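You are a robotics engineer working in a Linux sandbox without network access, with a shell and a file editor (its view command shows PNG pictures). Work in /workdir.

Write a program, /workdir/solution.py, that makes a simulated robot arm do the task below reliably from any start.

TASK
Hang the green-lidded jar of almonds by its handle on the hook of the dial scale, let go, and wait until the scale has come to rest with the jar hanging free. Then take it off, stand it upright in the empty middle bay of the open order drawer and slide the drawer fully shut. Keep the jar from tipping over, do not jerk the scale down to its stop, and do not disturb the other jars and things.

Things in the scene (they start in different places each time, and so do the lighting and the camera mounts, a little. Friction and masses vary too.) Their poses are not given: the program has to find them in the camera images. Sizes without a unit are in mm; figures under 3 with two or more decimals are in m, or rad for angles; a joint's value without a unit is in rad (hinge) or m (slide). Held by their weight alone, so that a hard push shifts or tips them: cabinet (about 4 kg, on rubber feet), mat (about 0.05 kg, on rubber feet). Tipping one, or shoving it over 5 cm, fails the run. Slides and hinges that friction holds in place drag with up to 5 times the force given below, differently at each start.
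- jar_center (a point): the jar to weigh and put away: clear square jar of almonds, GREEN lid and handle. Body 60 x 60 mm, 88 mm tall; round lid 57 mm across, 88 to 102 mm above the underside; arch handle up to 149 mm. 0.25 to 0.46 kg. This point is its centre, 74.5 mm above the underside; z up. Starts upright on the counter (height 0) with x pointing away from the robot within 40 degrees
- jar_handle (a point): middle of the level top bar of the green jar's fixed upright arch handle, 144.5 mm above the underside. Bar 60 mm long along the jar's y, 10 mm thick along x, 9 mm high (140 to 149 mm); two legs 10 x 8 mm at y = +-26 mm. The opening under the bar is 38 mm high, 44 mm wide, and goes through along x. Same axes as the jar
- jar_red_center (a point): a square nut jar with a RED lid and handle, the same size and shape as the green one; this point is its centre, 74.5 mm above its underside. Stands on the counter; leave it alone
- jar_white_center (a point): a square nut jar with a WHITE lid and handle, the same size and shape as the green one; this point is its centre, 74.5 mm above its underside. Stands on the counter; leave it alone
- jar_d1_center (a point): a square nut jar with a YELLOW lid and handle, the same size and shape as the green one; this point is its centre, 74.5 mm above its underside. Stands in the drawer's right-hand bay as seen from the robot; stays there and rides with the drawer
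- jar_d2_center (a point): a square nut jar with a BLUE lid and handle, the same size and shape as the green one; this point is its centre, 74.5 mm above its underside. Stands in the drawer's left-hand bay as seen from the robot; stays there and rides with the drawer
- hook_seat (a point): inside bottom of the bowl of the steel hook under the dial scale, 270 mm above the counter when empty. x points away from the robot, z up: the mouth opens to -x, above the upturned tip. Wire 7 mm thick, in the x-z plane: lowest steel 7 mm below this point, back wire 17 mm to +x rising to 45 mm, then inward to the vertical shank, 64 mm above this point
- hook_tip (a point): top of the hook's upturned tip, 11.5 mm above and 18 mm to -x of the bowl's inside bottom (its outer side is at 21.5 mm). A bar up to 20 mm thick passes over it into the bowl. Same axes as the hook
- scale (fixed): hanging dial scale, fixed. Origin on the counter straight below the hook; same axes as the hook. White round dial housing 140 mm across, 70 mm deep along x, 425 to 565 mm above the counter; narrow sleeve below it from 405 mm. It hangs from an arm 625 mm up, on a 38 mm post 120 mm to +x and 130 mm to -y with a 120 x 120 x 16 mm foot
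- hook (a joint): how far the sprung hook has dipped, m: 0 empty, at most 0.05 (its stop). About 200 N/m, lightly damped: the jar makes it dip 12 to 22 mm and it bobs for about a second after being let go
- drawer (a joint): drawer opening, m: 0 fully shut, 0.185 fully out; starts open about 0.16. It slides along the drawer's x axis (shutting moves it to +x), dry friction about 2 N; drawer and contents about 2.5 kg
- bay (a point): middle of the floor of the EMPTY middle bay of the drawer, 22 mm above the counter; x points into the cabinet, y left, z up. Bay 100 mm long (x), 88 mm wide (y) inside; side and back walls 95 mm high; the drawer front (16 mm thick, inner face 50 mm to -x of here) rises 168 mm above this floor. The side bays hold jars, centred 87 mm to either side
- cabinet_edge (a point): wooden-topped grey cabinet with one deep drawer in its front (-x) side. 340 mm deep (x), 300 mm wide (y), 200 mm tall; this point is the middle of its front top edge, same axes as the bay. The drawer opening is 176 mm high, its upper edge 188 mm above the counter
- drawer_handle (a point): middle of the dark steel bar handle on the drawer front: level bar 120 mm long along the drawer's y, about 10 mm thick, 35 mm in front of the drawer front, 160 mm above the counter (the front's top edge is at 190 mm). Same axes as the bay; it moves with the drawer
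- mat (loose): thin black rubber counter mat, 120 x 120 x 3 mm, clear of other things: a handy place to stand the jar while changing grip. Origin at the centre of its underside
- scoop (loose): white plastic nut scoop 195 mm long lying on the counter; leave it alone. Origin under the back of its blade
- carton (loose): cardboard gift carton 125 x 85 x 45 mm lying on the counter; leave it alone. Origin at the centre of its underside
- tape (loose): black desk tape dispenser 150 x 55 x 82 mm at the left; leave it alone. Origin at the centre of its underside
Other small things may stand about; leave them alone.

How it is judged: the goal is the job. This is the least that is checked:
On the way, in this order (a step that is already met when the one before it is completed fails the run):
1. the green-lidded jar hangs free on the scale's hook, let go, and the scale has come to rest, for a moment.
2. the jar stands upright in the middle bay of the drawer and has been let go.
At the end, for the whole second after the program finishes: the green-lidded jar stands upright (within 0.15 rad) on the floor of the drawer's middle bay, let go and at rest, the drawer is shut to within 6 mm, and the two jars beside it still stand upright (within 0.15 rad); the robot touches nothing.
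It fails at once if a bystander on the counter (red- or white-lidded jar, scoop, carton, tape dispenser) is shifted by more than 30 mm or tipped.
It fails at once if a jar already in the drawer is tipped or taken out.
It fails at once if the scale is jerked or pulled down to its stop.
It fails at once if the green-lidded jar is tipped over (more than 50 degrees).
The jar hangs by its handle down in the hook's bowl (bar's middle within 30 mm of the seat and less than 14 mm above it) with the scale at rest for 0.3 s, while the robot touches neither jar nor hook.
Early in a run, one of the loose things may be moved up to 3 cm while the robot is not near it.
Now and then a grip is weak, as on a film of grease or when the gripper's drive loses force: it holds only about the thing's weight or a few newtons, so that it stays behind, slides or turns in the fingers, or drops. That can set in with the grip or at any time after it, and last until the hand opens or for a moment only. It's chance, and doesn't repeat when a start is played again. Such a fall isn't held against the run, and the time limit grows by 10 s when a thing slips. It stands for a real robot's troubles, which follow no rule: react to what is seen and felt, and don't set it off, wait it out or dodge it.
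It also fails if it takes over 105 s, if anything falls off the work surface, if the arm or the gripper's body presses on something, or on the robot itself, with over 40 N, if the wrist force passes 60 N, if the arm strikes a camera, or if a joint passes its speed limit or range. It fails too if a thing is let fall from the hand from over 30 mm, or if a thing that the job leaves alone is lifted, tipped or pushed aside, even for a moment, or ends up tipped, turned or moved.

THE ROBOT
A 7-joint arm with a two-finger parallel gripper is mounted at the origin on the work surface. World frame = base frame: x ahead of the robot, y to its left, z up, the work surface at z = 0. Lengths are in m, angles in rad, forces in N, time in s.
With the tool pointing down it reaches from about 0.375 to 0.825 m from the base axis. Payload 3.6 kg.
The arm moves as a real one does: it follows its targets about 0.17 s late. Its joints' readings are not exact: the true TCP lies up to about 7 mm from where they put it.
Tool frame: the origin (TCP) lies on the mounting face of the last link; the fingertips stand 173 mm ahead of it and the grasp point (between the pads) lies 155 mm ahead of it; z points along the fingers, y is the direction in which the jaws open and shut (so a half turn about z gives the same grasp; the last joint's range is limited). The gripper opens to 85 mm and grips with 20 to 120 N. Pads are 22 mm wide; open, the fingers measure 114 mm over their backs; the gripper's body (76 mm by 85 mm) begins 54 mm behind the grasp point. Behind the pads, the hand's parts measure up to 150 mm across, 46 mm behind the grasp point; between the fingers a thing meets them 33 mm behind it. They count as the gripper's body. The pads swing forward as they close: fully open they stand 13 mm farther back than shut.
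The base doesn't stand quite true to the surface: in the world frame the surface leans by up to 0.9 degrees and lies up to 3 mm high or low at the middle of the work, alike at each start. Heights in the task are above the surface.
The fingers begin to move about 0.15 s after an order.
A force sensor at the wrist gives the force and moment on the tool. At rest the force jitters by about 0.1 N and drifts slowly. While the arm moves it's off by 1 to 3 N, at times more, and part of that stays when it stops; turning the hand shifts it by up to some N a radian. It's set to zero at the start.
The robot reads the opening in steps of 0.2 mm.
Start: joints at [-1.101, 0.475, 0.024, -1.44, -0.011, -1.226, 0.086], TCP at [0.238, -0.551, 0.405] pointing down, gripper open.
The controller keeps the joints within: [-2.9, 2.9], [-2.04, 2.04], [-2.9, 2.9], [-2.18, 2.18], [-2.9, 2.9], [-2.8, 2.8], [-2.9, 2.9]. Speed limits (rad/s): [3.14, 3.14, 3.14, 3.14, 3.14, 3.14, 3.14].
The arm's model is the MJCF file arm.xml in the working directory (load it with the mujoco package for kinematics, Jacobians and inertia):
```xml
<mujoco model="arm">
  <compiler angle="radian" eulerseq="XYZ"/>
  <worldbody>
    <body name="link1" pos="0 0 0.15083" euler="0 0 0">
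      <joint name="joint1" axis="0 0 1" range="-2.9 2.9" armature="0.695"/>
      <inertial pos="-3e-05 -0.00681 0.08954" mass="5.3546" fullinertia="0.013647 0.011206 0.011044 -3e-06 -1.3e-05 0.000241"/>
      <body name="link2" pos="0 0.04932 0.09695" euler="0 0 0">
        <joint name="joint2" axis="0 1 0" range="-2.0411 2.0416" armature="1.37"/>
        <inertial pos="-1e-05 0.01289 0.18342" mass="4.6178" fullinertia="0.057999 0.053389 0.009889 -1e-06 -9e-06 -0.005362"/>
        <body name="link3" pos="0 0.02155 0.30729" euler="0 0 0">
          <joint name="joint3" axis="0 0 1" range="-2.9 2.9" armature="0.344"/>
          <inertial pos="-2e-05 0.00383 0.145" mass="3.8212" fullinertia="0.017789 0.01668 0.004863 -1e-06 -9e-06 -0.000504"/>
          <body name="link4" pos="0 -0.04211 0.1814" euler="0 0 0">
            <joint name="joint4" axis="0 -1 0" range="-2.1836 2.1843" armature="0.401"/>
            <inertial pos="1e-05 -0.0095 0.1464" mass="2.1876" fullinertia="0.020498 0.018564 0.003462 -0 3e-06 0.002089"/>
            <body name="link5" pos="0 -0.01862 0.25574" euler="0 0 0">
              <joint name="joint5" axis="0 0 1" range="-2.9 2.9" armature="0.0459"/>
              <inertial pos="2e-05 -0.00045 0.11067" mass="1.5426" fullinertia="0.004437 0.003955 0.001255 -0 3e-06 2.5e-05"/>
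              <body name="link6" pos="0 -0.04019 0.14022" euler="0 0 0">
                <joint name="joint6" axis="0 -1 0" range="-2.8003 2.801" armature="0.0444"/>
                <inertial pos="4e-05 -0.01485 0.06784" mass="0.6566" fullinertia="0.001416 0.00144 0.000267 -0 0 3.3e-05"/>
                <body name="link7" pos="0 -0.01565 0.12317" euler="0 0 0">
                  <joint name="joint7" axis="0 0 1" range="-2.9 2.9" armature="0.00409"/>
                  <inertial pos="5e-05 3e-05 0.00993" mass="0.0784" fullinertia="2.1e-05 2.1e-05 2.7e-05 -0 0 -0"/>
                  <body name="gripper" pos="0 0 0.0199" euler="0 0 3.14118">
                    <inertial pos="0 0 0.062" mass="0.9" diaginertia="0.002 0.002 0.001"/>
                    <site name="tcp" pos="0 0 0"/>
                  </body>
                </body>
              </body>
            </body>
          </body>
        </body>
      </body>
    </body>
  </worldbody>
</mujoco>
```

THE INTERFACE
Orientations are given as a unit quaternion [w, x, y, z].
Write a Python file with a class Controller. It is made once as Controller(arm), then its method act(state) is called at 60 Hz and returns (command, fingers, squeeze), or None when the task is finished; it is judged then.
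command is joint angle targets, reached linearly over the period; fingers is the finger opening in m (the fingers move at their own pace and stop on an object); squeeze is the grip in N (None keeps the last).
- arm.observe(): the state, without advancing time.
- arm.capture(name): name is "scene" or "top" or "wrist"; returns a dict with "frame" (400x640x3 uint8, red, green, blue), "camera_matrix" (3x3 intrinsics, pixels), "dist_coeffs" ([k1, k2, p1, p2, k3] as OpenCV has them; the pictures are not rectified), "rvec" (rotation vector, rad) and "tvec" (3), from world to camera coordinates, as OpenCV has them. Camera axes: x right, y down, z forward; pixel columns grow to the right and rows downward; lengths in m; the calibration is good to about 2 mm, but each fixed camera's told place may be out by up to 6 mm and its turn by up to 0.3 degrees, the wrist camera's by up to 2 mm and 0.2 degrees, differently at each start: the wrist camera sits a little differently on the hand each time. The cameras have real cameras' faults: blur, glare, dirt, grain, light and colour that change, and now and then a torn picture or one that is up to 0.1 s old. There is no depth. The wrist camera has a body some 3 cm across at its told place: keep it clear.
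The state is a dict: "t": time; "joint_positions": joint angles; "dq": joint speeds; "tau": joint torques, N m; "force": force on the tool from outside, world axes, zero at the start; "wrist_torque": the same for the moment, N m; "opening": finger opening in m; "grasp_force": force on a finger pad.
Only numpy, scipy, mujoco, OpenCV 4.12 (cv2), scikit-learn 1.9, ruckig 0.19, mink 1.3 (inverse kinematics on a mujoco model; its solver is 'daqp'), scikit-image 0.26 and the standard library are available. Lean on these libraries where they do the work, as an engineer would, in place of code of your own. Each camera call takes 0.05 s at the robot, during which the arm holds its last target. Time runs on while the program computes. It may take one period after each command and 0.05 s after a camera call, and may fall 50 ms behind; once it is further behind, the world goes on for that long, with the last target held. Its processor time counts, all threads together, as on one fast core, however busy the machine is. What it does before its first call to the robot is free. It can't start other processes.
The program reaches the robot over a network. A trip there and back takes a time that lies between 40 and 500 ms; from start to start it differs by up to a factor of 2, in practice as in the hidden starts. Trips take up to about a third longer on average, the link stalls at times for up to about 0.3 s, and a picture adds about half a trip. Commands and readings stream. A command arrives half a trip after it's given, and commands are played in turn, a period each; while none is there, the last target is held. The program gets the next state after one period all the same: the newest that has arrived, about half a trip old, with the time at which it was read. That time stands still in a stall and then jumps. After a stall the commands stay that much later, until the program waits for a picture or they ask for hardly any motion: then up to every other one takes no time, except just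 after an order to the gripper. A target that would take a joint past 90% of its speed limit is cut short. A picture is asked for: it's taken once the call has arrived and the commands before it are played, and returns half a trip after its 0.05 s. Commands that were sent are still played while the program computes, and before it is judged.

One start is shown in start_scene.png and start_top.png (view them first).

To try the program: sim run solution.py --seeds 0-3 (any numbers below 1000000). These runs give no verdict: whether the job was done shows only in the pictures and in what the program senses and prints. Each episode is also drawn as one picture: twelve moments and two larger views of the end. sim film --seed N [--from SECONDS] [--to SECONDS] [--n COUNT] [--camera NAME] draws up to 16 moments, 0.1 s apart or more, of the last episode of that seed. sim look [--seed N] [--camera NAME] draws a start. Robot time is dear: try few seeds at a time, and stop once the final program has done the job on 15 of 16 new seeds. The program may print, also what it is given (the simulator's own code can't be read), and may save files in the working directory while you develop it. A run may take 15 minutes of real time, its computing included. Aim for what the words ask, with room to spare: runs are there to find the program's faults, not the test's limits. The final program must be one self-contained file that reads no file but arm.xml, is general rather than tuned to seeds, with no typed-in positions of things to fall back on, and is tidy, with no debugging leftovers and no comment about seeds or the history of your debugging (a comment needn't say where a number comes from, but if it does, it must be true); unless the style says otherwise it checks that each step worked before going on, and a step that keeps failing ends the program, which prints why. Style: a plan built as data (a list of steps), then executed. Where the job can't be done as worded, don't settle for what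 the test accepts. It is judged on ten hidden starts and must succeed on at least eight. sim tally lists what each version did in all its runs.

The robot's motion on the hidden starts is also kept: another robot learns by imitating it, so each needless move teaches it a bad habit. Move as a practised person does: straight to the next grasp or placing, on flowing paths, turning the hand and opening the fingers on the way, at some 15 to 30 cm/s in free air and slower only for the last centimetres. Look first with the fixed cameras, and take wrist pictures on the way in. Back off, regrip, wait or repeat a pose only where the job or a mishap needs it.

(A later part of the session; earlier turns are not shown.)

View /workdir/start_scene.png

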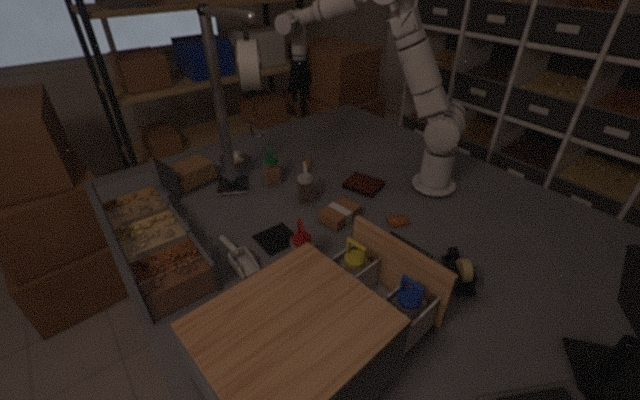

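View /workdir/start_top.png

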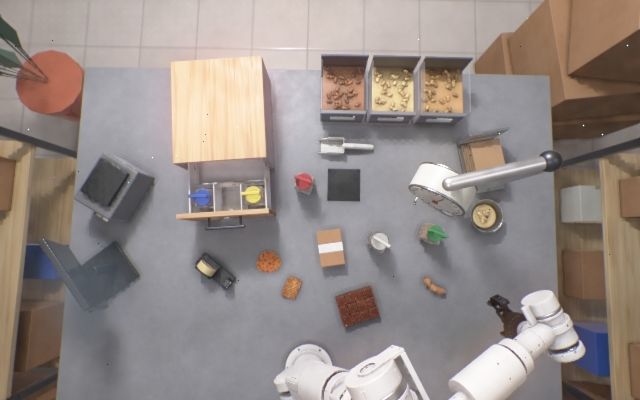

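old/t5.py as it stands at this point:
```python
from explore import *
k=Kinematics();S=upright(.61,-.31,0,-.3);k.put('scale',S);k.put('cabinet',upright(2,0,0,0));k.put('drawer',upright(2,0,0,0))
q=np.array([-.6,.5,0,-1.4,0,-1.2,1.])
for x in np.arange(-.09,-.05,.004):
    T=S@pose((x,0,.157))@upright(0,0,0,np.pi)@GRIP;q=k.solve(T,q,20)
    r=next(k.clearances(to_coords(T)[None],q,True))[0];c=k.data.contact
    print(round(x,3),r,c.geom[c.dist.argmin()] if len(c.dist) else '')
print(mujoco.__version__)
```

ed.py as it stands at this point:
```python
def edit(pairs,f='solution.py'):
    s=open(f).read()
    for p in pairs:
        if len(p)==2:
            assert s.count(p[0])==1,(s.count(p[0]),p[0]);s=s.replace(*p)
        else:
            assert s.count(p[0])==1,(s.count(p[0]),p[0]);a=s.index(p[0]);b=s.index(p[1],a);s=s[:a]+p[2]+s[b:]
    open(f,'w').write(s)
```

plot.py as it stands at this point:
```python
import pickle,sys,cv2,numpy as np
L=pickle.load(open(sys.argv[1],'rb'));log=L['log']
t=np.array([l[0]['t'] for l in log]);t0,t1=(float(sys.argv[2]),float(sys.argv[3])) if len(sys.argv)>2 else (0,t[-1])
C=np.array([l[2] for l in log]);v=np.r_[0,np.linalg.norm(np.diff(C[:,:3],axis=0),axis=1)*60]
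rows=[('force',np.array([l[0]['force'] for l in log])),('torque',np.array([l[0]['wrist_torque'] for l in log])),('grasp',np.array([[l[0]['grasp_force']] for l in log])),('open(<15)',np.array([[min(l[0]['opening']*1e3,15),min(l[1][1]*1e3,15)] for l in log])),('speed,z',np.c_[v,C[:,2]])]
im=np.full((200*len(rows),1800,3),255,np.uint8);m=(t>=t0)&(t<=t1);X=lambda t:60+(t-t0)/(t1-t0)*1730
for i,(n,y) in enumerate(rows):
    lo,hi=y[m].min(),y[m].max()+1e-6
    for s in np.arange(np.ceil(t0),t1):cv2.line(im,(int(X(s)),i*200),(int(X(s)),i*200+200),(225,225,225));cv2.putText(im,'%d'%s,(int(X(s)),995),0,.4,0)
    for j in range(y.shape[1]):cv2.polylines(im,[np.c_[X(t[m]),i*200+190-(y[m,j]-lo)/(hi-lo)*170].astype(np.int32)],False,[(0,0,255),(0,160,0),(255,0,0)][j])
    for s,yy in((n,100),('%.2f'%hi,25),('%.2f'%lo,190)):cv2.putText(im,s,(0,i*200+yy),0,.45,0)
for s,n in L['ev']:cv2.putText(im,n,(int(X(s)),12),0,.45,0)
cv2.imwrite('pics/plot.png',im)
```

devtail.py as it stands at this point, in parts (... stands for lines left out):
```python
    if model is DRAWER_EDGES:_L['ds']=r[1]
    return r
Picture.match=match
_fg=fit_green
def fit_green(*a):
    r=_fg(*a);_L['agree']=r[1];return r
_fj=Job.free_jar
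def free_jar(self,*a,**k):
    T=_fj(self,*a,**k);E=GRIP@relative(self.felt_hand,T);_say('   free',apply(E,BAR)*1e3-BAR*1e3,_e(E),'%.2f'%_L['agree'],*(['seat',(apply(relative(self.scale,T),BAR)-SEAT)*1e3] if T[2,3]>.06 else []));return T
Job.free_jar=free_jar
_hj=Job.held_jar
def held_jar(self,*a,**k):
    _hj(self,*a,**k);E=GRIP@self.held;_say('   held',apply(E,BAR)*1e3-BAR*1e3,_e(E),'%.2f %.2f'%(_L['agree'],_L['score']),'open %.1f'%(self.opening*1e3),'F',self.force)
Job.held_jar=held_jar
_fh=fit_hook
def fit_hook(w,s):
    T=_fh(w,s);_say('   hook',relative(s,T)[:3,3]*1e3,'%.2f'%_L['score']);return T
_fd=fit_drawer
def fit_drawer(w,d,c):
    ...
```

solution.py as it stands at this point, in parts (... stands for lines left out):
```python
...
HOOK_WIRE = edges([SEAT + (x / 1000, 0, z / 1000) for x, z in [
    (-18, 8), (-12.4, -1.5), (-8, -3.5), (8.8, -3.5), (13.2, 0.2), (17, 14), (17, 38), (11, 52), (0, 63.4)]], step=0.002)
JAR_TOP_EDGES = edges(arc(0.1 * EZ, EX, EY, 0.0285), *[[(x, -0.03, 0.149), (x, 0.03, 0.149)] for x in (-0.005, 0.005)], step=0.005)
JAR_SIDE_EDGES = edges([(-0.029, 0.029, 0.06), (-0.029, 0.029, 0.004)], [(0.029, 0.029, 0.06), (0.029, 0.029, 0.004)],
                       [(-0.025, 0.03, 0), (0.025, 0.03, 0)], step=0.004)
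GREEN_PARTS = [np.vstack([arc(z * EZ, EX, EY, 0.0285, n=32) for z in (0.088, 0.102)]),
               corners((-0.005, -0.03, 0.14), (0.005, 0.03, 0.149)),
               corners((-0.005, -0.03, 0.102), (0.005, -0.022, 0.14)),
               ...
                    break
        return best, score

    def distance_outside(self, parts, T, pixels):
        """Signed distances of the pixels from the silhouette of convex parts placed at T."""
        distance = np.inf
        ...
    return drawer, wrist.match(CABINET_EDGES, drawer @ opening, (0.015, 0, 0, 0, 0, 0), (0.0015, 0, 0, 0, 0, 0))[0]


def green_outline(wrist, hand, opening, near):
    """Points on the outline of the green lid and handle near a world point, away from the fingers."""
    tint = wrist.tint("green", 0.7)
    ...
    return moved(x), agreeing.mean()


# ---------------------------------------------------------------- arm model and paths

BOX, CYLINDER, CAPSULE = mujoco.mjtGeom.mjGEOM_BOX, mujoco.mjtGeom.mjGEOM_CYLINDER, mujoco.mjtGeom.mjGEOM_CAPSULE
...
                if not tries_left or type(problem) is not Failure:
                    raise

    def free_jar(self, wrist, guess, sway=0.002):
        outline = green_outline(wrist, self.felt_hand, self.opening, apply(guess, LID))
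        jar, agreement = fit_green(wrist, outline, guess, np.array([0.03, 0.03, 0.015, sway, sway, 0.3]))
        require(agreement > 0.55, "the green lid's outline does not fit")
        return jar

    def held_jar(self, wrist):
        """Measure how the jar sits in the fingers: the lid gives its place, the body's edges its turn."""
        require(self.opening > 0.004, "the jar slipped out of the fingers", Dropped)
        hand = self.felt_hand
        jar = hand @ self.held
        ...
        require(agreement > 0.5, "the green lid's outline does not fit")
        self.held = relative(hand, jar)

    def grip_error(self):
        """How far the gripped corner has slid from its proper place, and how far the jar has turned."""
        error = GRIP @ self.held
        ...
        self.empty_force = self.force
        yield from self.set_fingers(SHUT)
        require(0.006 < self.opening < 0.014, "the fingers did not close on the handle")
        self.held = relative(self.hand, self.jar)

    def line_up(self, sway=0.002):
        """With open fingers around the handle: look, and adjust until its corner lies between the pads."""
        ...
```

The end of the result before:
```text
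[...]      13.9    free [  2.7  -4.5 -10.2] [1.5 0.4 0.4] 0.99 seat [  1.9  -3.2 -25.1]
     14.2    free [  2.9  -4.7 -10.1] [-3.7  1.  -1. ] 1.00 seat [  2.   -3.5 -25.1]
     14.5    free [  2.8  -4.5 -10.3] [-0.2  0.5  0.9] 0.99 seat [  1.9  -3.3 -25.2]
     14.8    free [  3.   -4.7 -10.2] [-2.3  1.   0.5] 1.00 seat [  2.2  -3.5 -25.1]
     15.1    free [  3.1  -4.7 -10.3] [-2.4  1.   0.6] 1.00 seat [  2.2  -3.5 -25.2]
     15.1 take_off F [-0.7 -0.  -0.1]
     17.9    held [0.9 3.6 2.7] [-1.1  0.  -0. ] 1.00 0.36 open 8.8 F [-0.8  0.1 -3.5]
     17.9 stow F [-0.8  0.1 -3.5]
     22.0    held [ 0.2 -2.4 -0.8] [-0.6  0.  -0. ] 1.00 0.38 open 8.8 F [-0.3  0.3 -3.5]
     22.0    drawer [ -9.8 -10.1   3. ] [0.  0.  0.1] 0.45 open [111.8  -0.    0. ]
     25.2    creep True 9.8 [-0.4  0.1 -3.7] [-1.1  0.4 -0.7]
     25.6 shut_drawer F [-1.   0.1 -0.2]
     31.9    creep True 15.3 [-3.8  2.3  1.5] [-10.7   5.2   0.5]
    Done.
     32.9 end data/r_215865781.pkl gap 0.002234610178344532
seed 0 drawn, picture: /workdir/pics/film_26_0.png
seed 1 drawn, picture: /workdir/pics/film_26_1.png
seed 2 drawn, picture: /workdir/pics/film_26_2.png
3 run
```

View /workdir/pics/film_26_2.png

```bash
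cd /workdir; cat > t5.py <<'E'
from solution import *
import pickle
ims=[]
for f,ii in(('215835872',(2,4,5)),('215831215',(3,4)),('215865781',(2,3,4))):
  L=pickle.load(open(f'data/r_{f}.pkl','rb'))
  for i in ii:
    p=L['pics'][i];P=Picture(p);j=Job(None);j.sense(p['st']);im=cv2.resize((255*(p['frame'][...,::-1]/255)**.7).astype(np.uint8),None,fx=3,fy=3,interpolation=cv2.INTER_CUBIC)
    if p['job']['held'] is not None:j.held=p['job']['held'];j.held_jar(P);T=j.felt_hand@j.held
    else:T=j.free_jar(P,p['job']['jar'],.05 if p['step']=='weigh' else .002)
    for u in green_outline(P,j.felt_hand,j.opening,apply(T,LID)):cv2.circle(im,tuple((u*3+1.5).astype(int)),1,(0,0,255),-1)
    for q in GREEN_PARTS:cv2.polylines(im,[cv2.convexHull((P.project(apply(T,q))*3+1.5).astype(np.int32))],True,(255,255,0))
    ims.append(im[500:1180,860:1340])
cv2.imwrite('pics/z2.png',np.vstack([np.hstack(ims[:4]),np.hstack(ims[4:])]))
E
python t5.py
```

View /workdir/pics/z2.png

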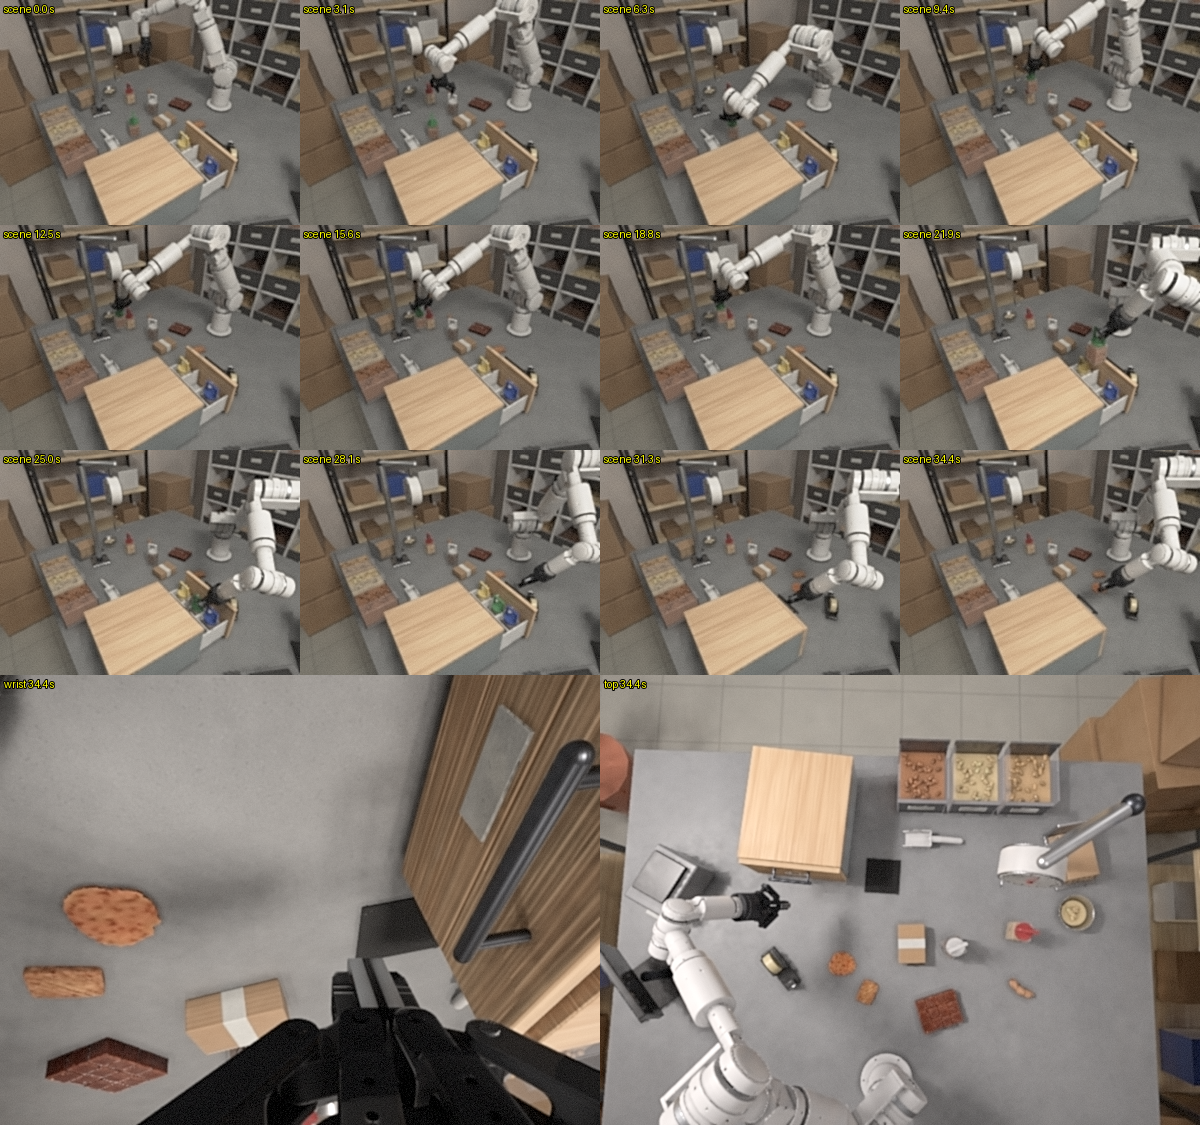

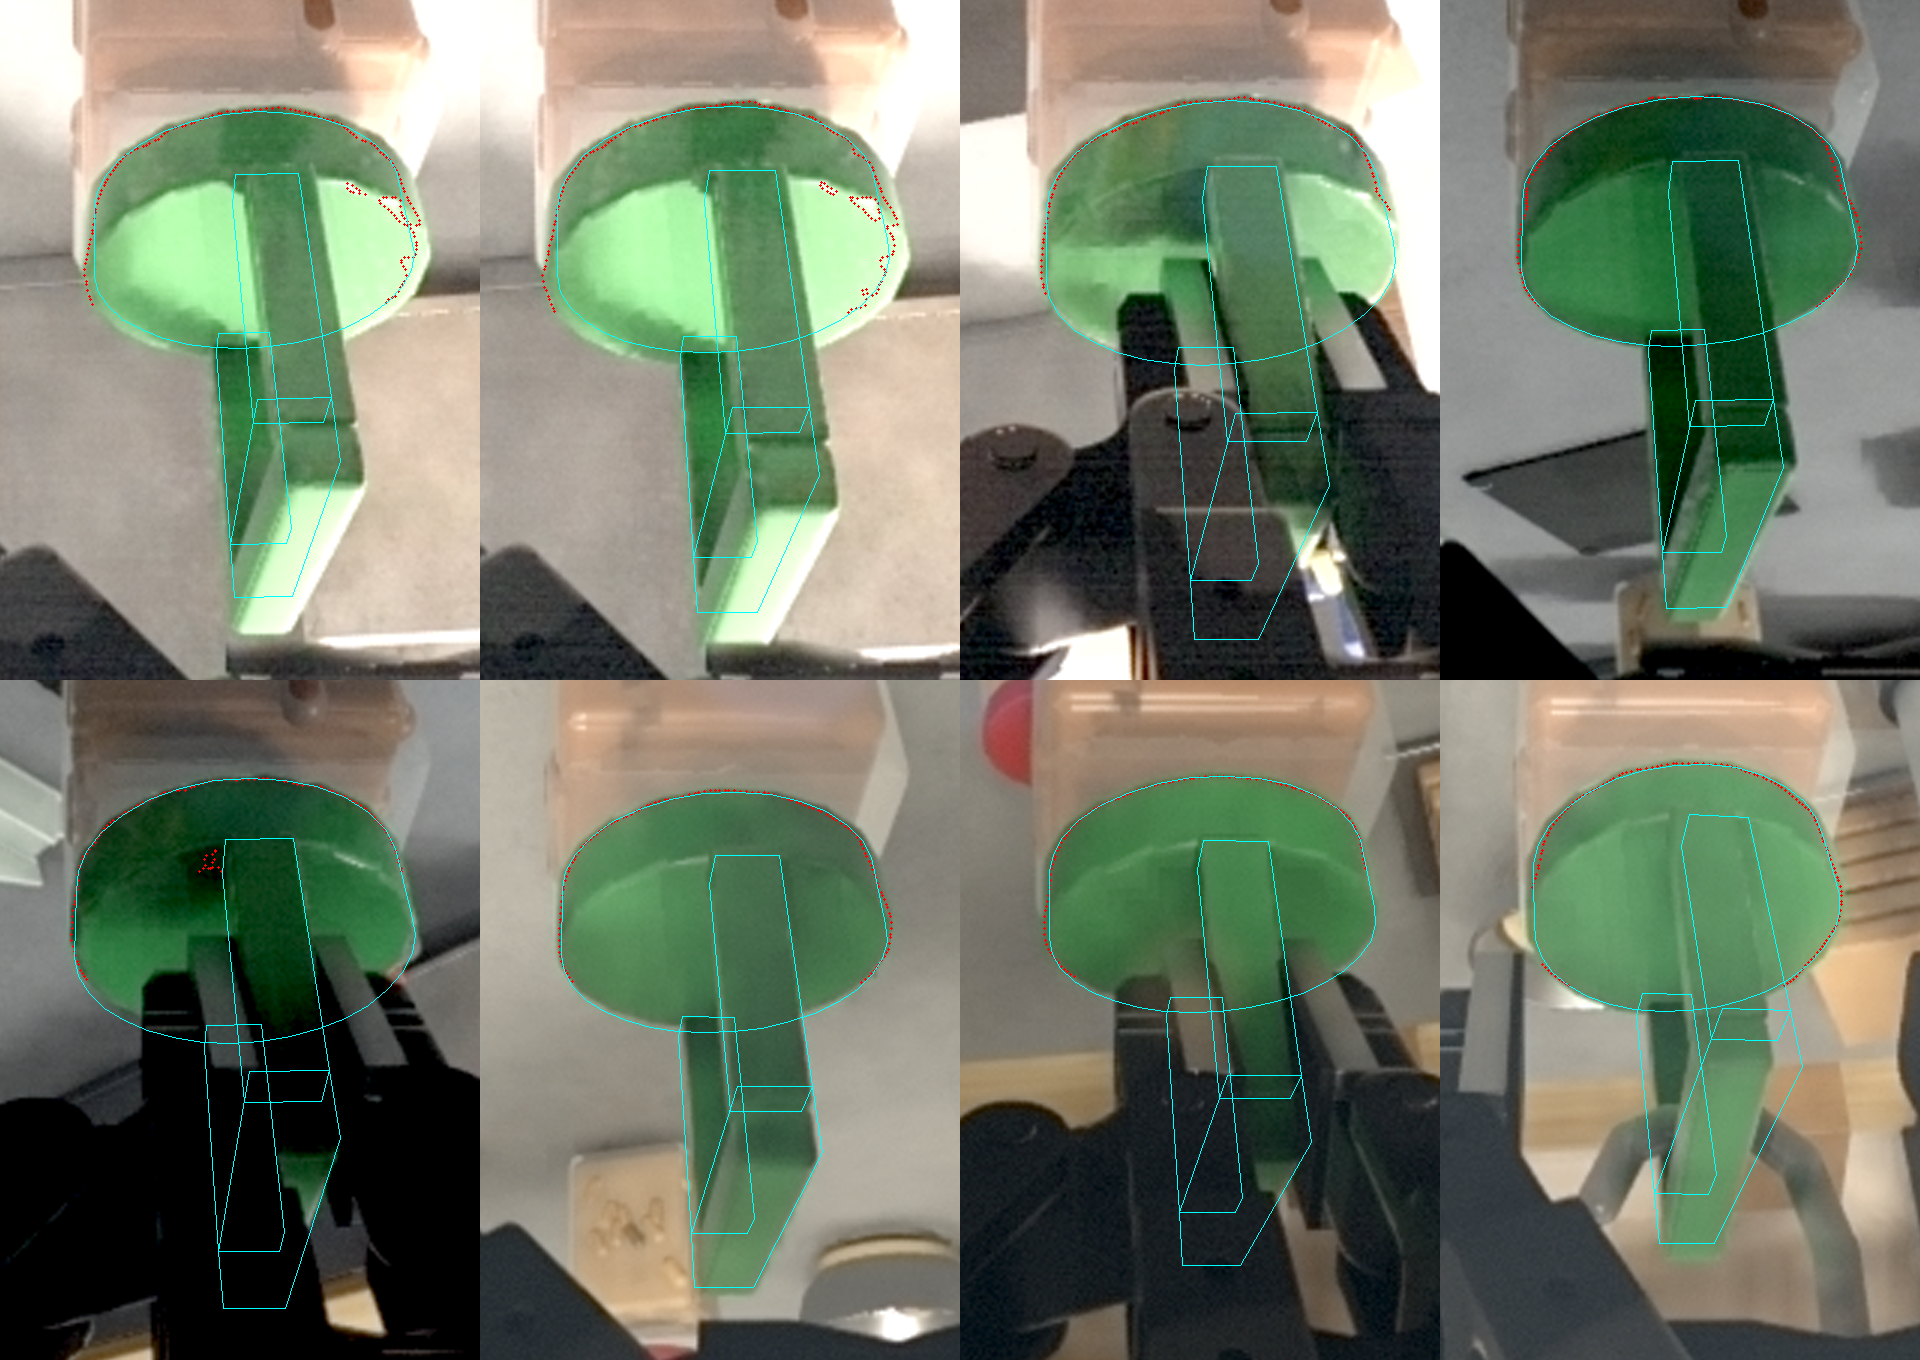

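```bash
cd /workdir; python - <<'E'
from ed import edit
edit([
("def green_outline(","# ---------------------------------------------------------------- arm model",'''def clear_of_fingers(wrist, hand, opening, pixels):
    gap, tip = opening / 2, 0.018 - 0.013 * (opening / 0.085) ** 2
    pads = [corners((-0.012, side * gap, -0.035), (0.012, side * (gap + 0.015), tip)) for side in (-1, 1)]
    links = [corners((-0.018, side * (gap - 0.003), -0.06), (0.018, side * (gap + 0.03), tip - 0.04)) for side in (-1, 1)]
    return (wrist.distance_outside(pads + links, hand, pixels) > 4) & (pixels[:, 1] < len(wrist.rgb) - 20)


def green_outline(wrist, near):
    """Points on the outline of the green patches near a world point."""
    tint = wrist.tint("green", 0.7)
    _, labels, stats, centres = cv2.connectedComponentsWithStats((tint > 0.08).astype(np.uint8))
    reach = 0.09 * wrist.K[0, 0] / np.linalg.norm(near - wrist.eye)
    chosen = (stats[:, cv2.CC_STAT_AREA] > 150) & (np.linalg.norm(centres - wrist.project(near), axis=1) < reach)
    chosen[0] = False
    blob = chosen[labels]
    require(blob.any(), "the green lid is not where it should be")
    around = cv2.dilate(blob.astype(np.uint8), np.ones((7, 7)))
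    outline = np.vstack(find_contours(tint * around, np.median(tint[blob]) / 2))[:, ::-1]
    return outline[::max(1, len(outline) // 250)]


def sharp_outline(wrist, jar):
    """The strongest edge points across the silhouette of the jar's lid and handle; colour alone blurs them."""
    points, normals = [], []
    for part in GREEN_PARTS:
        hull = wrist.silhouette(part, jar)
        segments = edges(np.vstack([hull, hull[0]]), step=3)
        along = segments[:, 1] - segments[:, 0]
        points.append(segments.mean(1))
        normals.append(along[:, ::-1] * (1, -1) / np.linalg.norm(along, axis=1, keepdims=True))
    points, normals = np.vstack(points), np.vstack(normals)
    outer = wrist.distance_outside(GREEN_PARTS, jar, points + 4 * normals) > 3
    points, normals = points[outer], normals[outer]
    offsets = np.linspace(-5, 5, 41)
    across = (points[:, None] + offsets[:, None] * normals[:, None]).astype(np.float32)
    colours = cv2.remap(cv2.GaussianBlur(wrist.rgb, (0, 0), 0.8), across, None, cv2.INTER_LINEAR)
    change = np.linalg.norm(colours[:, 4:] - colours[:, :-4], axis=2) * np.exp(-(offsets[2:-2] / 6) ** 2)
    return points + offsets[2:-2][change.argmax(1), None] * normals


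def fit_free_jar(wrist, hand, opening, guess, sway):
    """The pose of a jar that is not held, from the outline of its lid and handle; sway is how far it may tilt."""
    spread = np.array([0.03, 0.03, 0.03, sway, sway, 0.3])

    def moved(x):
        return guess @ pose(LID) @ pose(*np.split(x * spread, 2)) @ pose(-LID)

    def residuals(x, outline, tolerance):
        distance = wrist.distance_outside(GREEN_PARTS, moved(x), outline) / tolerance
        return np.r_[np.sign(distance) * np.sqrt(np.log1p(distance ** 2)), 2 * x]

    def fit(x, outline, tolerances):
        outline = outline[clear_of_fingers(wrist, hand, opening, outline)]
        require(len(outline) > 40, "too little of the green lid shows")
        for tolerance in tolerances:
            x = least_squares(residuals, x, args=(outline, tolerance), max_nfev=12, ftol=1e-3).x
        return x, np.mean(np.abs(wrist.distance_outside(GREEN_PARTS, moved(x), outline)) < 2)

    x, agreement = fit(np.zeros(6), green_outline(wrist, apply(guess, LID)), (15, 3))
    require(agreement > 0.35, "the green lid's outline does not fit")
    for _ in range(2):
        x, agreement = fit(x, sharp_outline(wrist, moved(x)), (1,))
    require(agreement > 0.6, "the green lid's edges do not fit")
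    return moved(x)


def fit_held_jar(wrist, guess):
    """The pose of the jar in the fingers, where it can slide down and turn about the pinch."""
    pinch = GRIP[:3, 3]
    middle = guess @ pose(pinch - 0.01 * EZ, 0.12 * EX) @ pose(-pinch)
    jar, score = wrist.match(JAR_SIDE_EDGES, middle, (0.003, 0, 0.0165, 0.2, 0, 0), (0.0015, 0, 0.0015, 0.0125, 0, 0),
                             (1.5, 1.0), pinch)
    u, v = np.rint(wrist.project(apply(jar, arc(LID, EX, EY, 0.0285, 0.5, 2.6)))).astype(int).T
    require(score > 0.2 and np.median(wrist.tint("green", 1.0)[v.clip(0, 399), u.clip(0, 639)]) > 0.08,
            "the jar is not to be seen in the fingers")
    return jar


'''),
("    def distance_outside(","            sides = ",'''    def silhouette(self, part, T):
        points = self.project(apply(T, part))
        return points[cv2.convexHull(points.astype(np.float32), returnPoints=False)[:, 0]]

    def distance_outside(self, parts, T, pixels):
        """Signed distances of the pixels from the silhouette of convex parts placed at T."""
        distance = np.inf
        for part in parts:
            hull = self.silhouette(part, T)
'''),
("JAR_SIDE_EDGES = edges(","GREEN_PARTS =",'''JAR_SIDE_EDGES = edges(*[[(x, 0.028, 0.06), (x, 0.028, 0.006)] for x in (-0.029, 0.029)],
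                       *[[(-0.024, y, z), (0.024, y, z)] for y, z in [(0.03, 0), (0.03, 0.002)]],
                       arc(0.088 * EZ, EX, EY, 0.0285, 0.15, 3.0), arc(0.102 * EZ, EX, EY, 0.0285, -0.3, 3.7), step=0.003)
'''),
("    def free_jar(","    def grip_error(",'''    def free_jar(self, wrist, guess, sway=0.002):
        return fit_free_jar(wrist, self.felt_hand, self.opening, guess, sway)

    def held_jar(self, wrist):
        require(self.opening > 0.004, "the jar slipped out of the fingers", Dropped)
        hand = self.felt_hand
        self.held = relative(hand, fit_held_jar(wrist, hand @ self.held))

'''),
("        self.held = relative(self.hand, self.jar)\n","""        seen = relative(GRIP, relative(self.jar, self.felt_hand))  # how the hand is off its proper place
        roll = Rotation.from_matrix(seen[:3, :3]).as_rotvec()[1]
        self.held = np.linalg.inv(GRIP @ pose(seen[:3, 3] * (1, 0, 1), roll * EY))  # the pads have squared and centred it
"""),
])
edit([("_fg=fit_green","_fj=",""),("'%.2f'%_L['agree'],",""),("'%.2f %.2f'%(_L['agree'],_L['score'])","'%.2f'%_L['score']")],'devtail.py')
E
cat > t5.py <<'E'
from solution import *
import pickle,time,sys
np.set_printoptions(precision=1,suppress=True,linewidth=200)
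ims=[];j=Job(None)
for f,ii in(('215835872',(2,4,5)),('215831215',(3,4)),('215865781',(2,3,4)),('215555651',())):
  L=pickle.load(open(f'data/r_{f}.pkl','rb'));print(f)
  for i,p in enumerate(L['pics'][:20]):
    if p['cam']!='wrist':continue
    P=Picture(p);j.sense(p['st']);im=cv2.resize((255*(p['frame'][...,::-1]/255)**.7).astype(np.uint8),None,fx=3,fy=3,interpolation=cv2.INTER_CUBIC);t=time.process_time()
    if p['job']['held'] is not None:
        seen=relative(GRIP,relative(*last));j.held=np.linalg.inv(GRIP@pose(seen[:3,3]*(1,0,1),Rotation.from_matrix(seen[:3,:3]).as_rotvec()[1]*EY))
        j.held_jar(P);T=j.felt_hand@j.held;pts=P.project(apply(T,JAR_SIDE_EDGES.mean(1)));k='held %.2f'%P.edge_scores(JAR_SIDE_EDGES,T[None],1.)[0]
    else:T=j.free_jar(P,p['job']['jar'],.05 if p['step']=='weigh' else .002);pts=sharp_outline(P,T);pts=pts[clear_of_fingers(P,j.felt_hand,j.opening,pts)];k='free';last=T,j.felt_hand
    E=GRIP@relative(j.felt_hand,T);print(i,k,(apply(E,BAR)-BAR)*1e3,Rotation.from_matrix(E[:3,:3]).as_euler('xyz',degrees=True),apply(T,BAR)*1e3,'%.2f'%(time.process_time()-t))
    for u in pts:cv2.circle(im,tuple((u*3+1.5).astype(int)),1,(0,0,255),-1)
    for q in GREEN_PARTS:cv2.polylines(im,[cv2.convexHull((P.project(apply(T,q))*3+1.5).astype(np.int32))],True,(255,255,0))
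    if i in ii:ims.append(im[230:1180,860:1340])
cv2.imwrite('pics/z2.png',np.vstack([np.hstack(ims[:4]),np.hstack(ims[4:])]))
E
python t5.py; python plot.py data/r_215865781.pkl 10 33
```

View /workdir/pics/z2.png

View /workdir/pics/plot.png

```text
215835872
1 free [ -2.4  11.1 -61.6] [-0.1  0.   2.7] [665.2  15.1 133.8] 0.06
2 free [1.5 4.6 5.5] [ 0.   0.  -0.3] [664.3  15.8 134.3] 0.07
3 free [-0.7 10.4  7.5] [ 0.   0.1 -1.9] [664.2  15.2 134.7] 0.07
4 free [-1.6 12.8 10.4] [-0.   0.1 -0.1] [664.3  15.2 134.7] 0.06
5 held 0.54 [ 1.7 12.   9.5] [-2.  0.  0.] [ 490.1 -288.8  314.8] 0.18
215831215
1 free [-12.9  -0.2 -68.6] [-0.1 -0.1 -4.7] [ 482.3 -417.6  127. ] 0.07
2 free [-26.1  -0.5   2.4] [-0.  0. -2.] [ 505.8 -427.7  128.3] 0.05
3 free [0.6 4.8 2.9] [ 0.   0.  -0.6] [ 504.9 -427.2  127.9] 0.05
4 held 0.55 [-0.4  4.1  2.4] [-2.1  0.  -0. ] [ 531.3 -274.2  306. ] 0.11
215865781
1 free [  2.8  11.8 -65.9] [-0.  -0.   1.6] [653.5 -95.1 129.5] 0.05
2 free [-0.1 -0.1  1.8] [0.  0.  0.4] [653.1 -96.2 131. ] 0.06
3 held 0.36 [ 0.2 -1.3 -1. ] [2.9 0.  0. ] [ 533.5 -294.1  303.1] 0.12
4 free [ 0.8 -0.6 -6.5] [-4.7 -0.4  0.5] [ 610.7 -307.5  241.4] 0.07
5 free [ 1.1  0.2 -6.1] [2.9 0.1 0.5] [ 611.2 -306.7  241.8] 0.07
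6 free [ 0.8 -0.4 -6.6] [-4.4 -0.2  0.6] [ 610.8 -307.3  241.3] 0.06
7 free [ 1.1  0.3 -6.3] [2.2 0.  0.6] [ 611.2 -306.6  241.7] 0.07
8 free [ 0.8 -0.2 -7. ] [-3.5 -0.3  0.6] [ 610.8 -307.1  240.9] 0.07
9 free [ 1.   0.1 -6.8] [ 0.1 -0.2  0.3] [ 611.  -306.8  241.1] 0.07
10 free [ 0.9 -0.3 -6.8] [-1.8 -0.2  0.3] [ 610.9 -307.2  241.1] 0.06
11 free [ 0.9 -0.3 -6.9] [-2.  -0.2  0.3] [ 611.  -307.2  241. ] 0.06
12 held 0.35 [ 2.6 -2.3 -2. ] [ 1.1  0.  -0. ] [ 613.5 -309.2  282. ] 0.18
13 held 0.38 [-0.6 -2.2 -1.3] [-0.4  0.  -0. ] [570.1 306.1 351. ] 0.11
215555651
1 free [  3.  -23.3 -66.5] [-0.  -0.   1.6] [652.9 -96.3 129.1] 0.06
2 free [-1.   5.8  3.9] [ 0.1  0.  -0.1] [653.2 -96.1 131. ] 0.06
3 held 0.35 [ 0.9  4.6 -1. ] [7.4 0.  0. ] [ 534.3 -294.2  300.8] 0.11
4 free [ 1.   4.6 -4. ] [ 2.9 -1.9  0.2] [ 611.2 -309.3  242.5] 0.06
5 free [ 1.   5.3 -2.8] [ 9.7 -0.5  0.5] [ 611.5 -308.5  243.6] 0.07
6 free [ 0.8  4.2 -3.9] [ 0.4 -1.7  0.3] [ 611.  -309.6  242.6] 0.07
7 free [ 1.1  5.2 -3.1] [10.  -0.9  0.4] [ 611.5 -308.6  243.2] 0.08
8 free [ 0.9  4.2 -4.6] [-0.1 -1.7  0.2] [ 611.  -309.7  241.9] 0.07
9 free [ 1.2  5.1 -4. ] [ 9.3 -0.6  0.5] [ 611.6 -308.8  242.4] 0.09
10 free [ 0.8  4.5 -4.9] [ 1.1 -1.9  0.2] [ 611.1 -309.5  241.6] 0.06
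11 free [ 1.1  5.  -4.4] [ 7.3 -0.9  0.4] [ 611.5 -308.9  242. ] 0.07
12 free [ 0.9  4.8 -4.4] [ 3.3 -1.3  0.3] [ 611.2 -309.1  242. ] 0.06
13 free [ 0.9  4.9 -4.1] [ 4.5 -1.3  0.3] [ 611.3 -309.   242.3] 0.05
14 free [ 1.   4.9 -3.8] [ 6.1 -1.1  0.4] [ 611.4 -309.   242.6] 0.06
15 free [ 0.9  4.3 -4.2] [ 2.3 -1.6  0.1] [ 611.1 -309.5  242.3] 0.06
16 free [ 1.2  4.6 -3.7] [ 8.7 -0.8  0.4] [ 611.5 -309.4  242.7] 0.07
17 free [ 0.9  4.5 -4.2] [ 1.1 -1.7  0.3] [ 611.2 -309.4  242.3] 0.07
18 free [ 1.1  5.1 -3.6] [ 8.6 -0.9  0.3] [ 611.5 -308.8  242.7] 0.06
19 free [ 0.9  4.4 -4.5] [ 1.2 -1.7  0.3] [ 611.1 -309.5  241.9] 0.06
```

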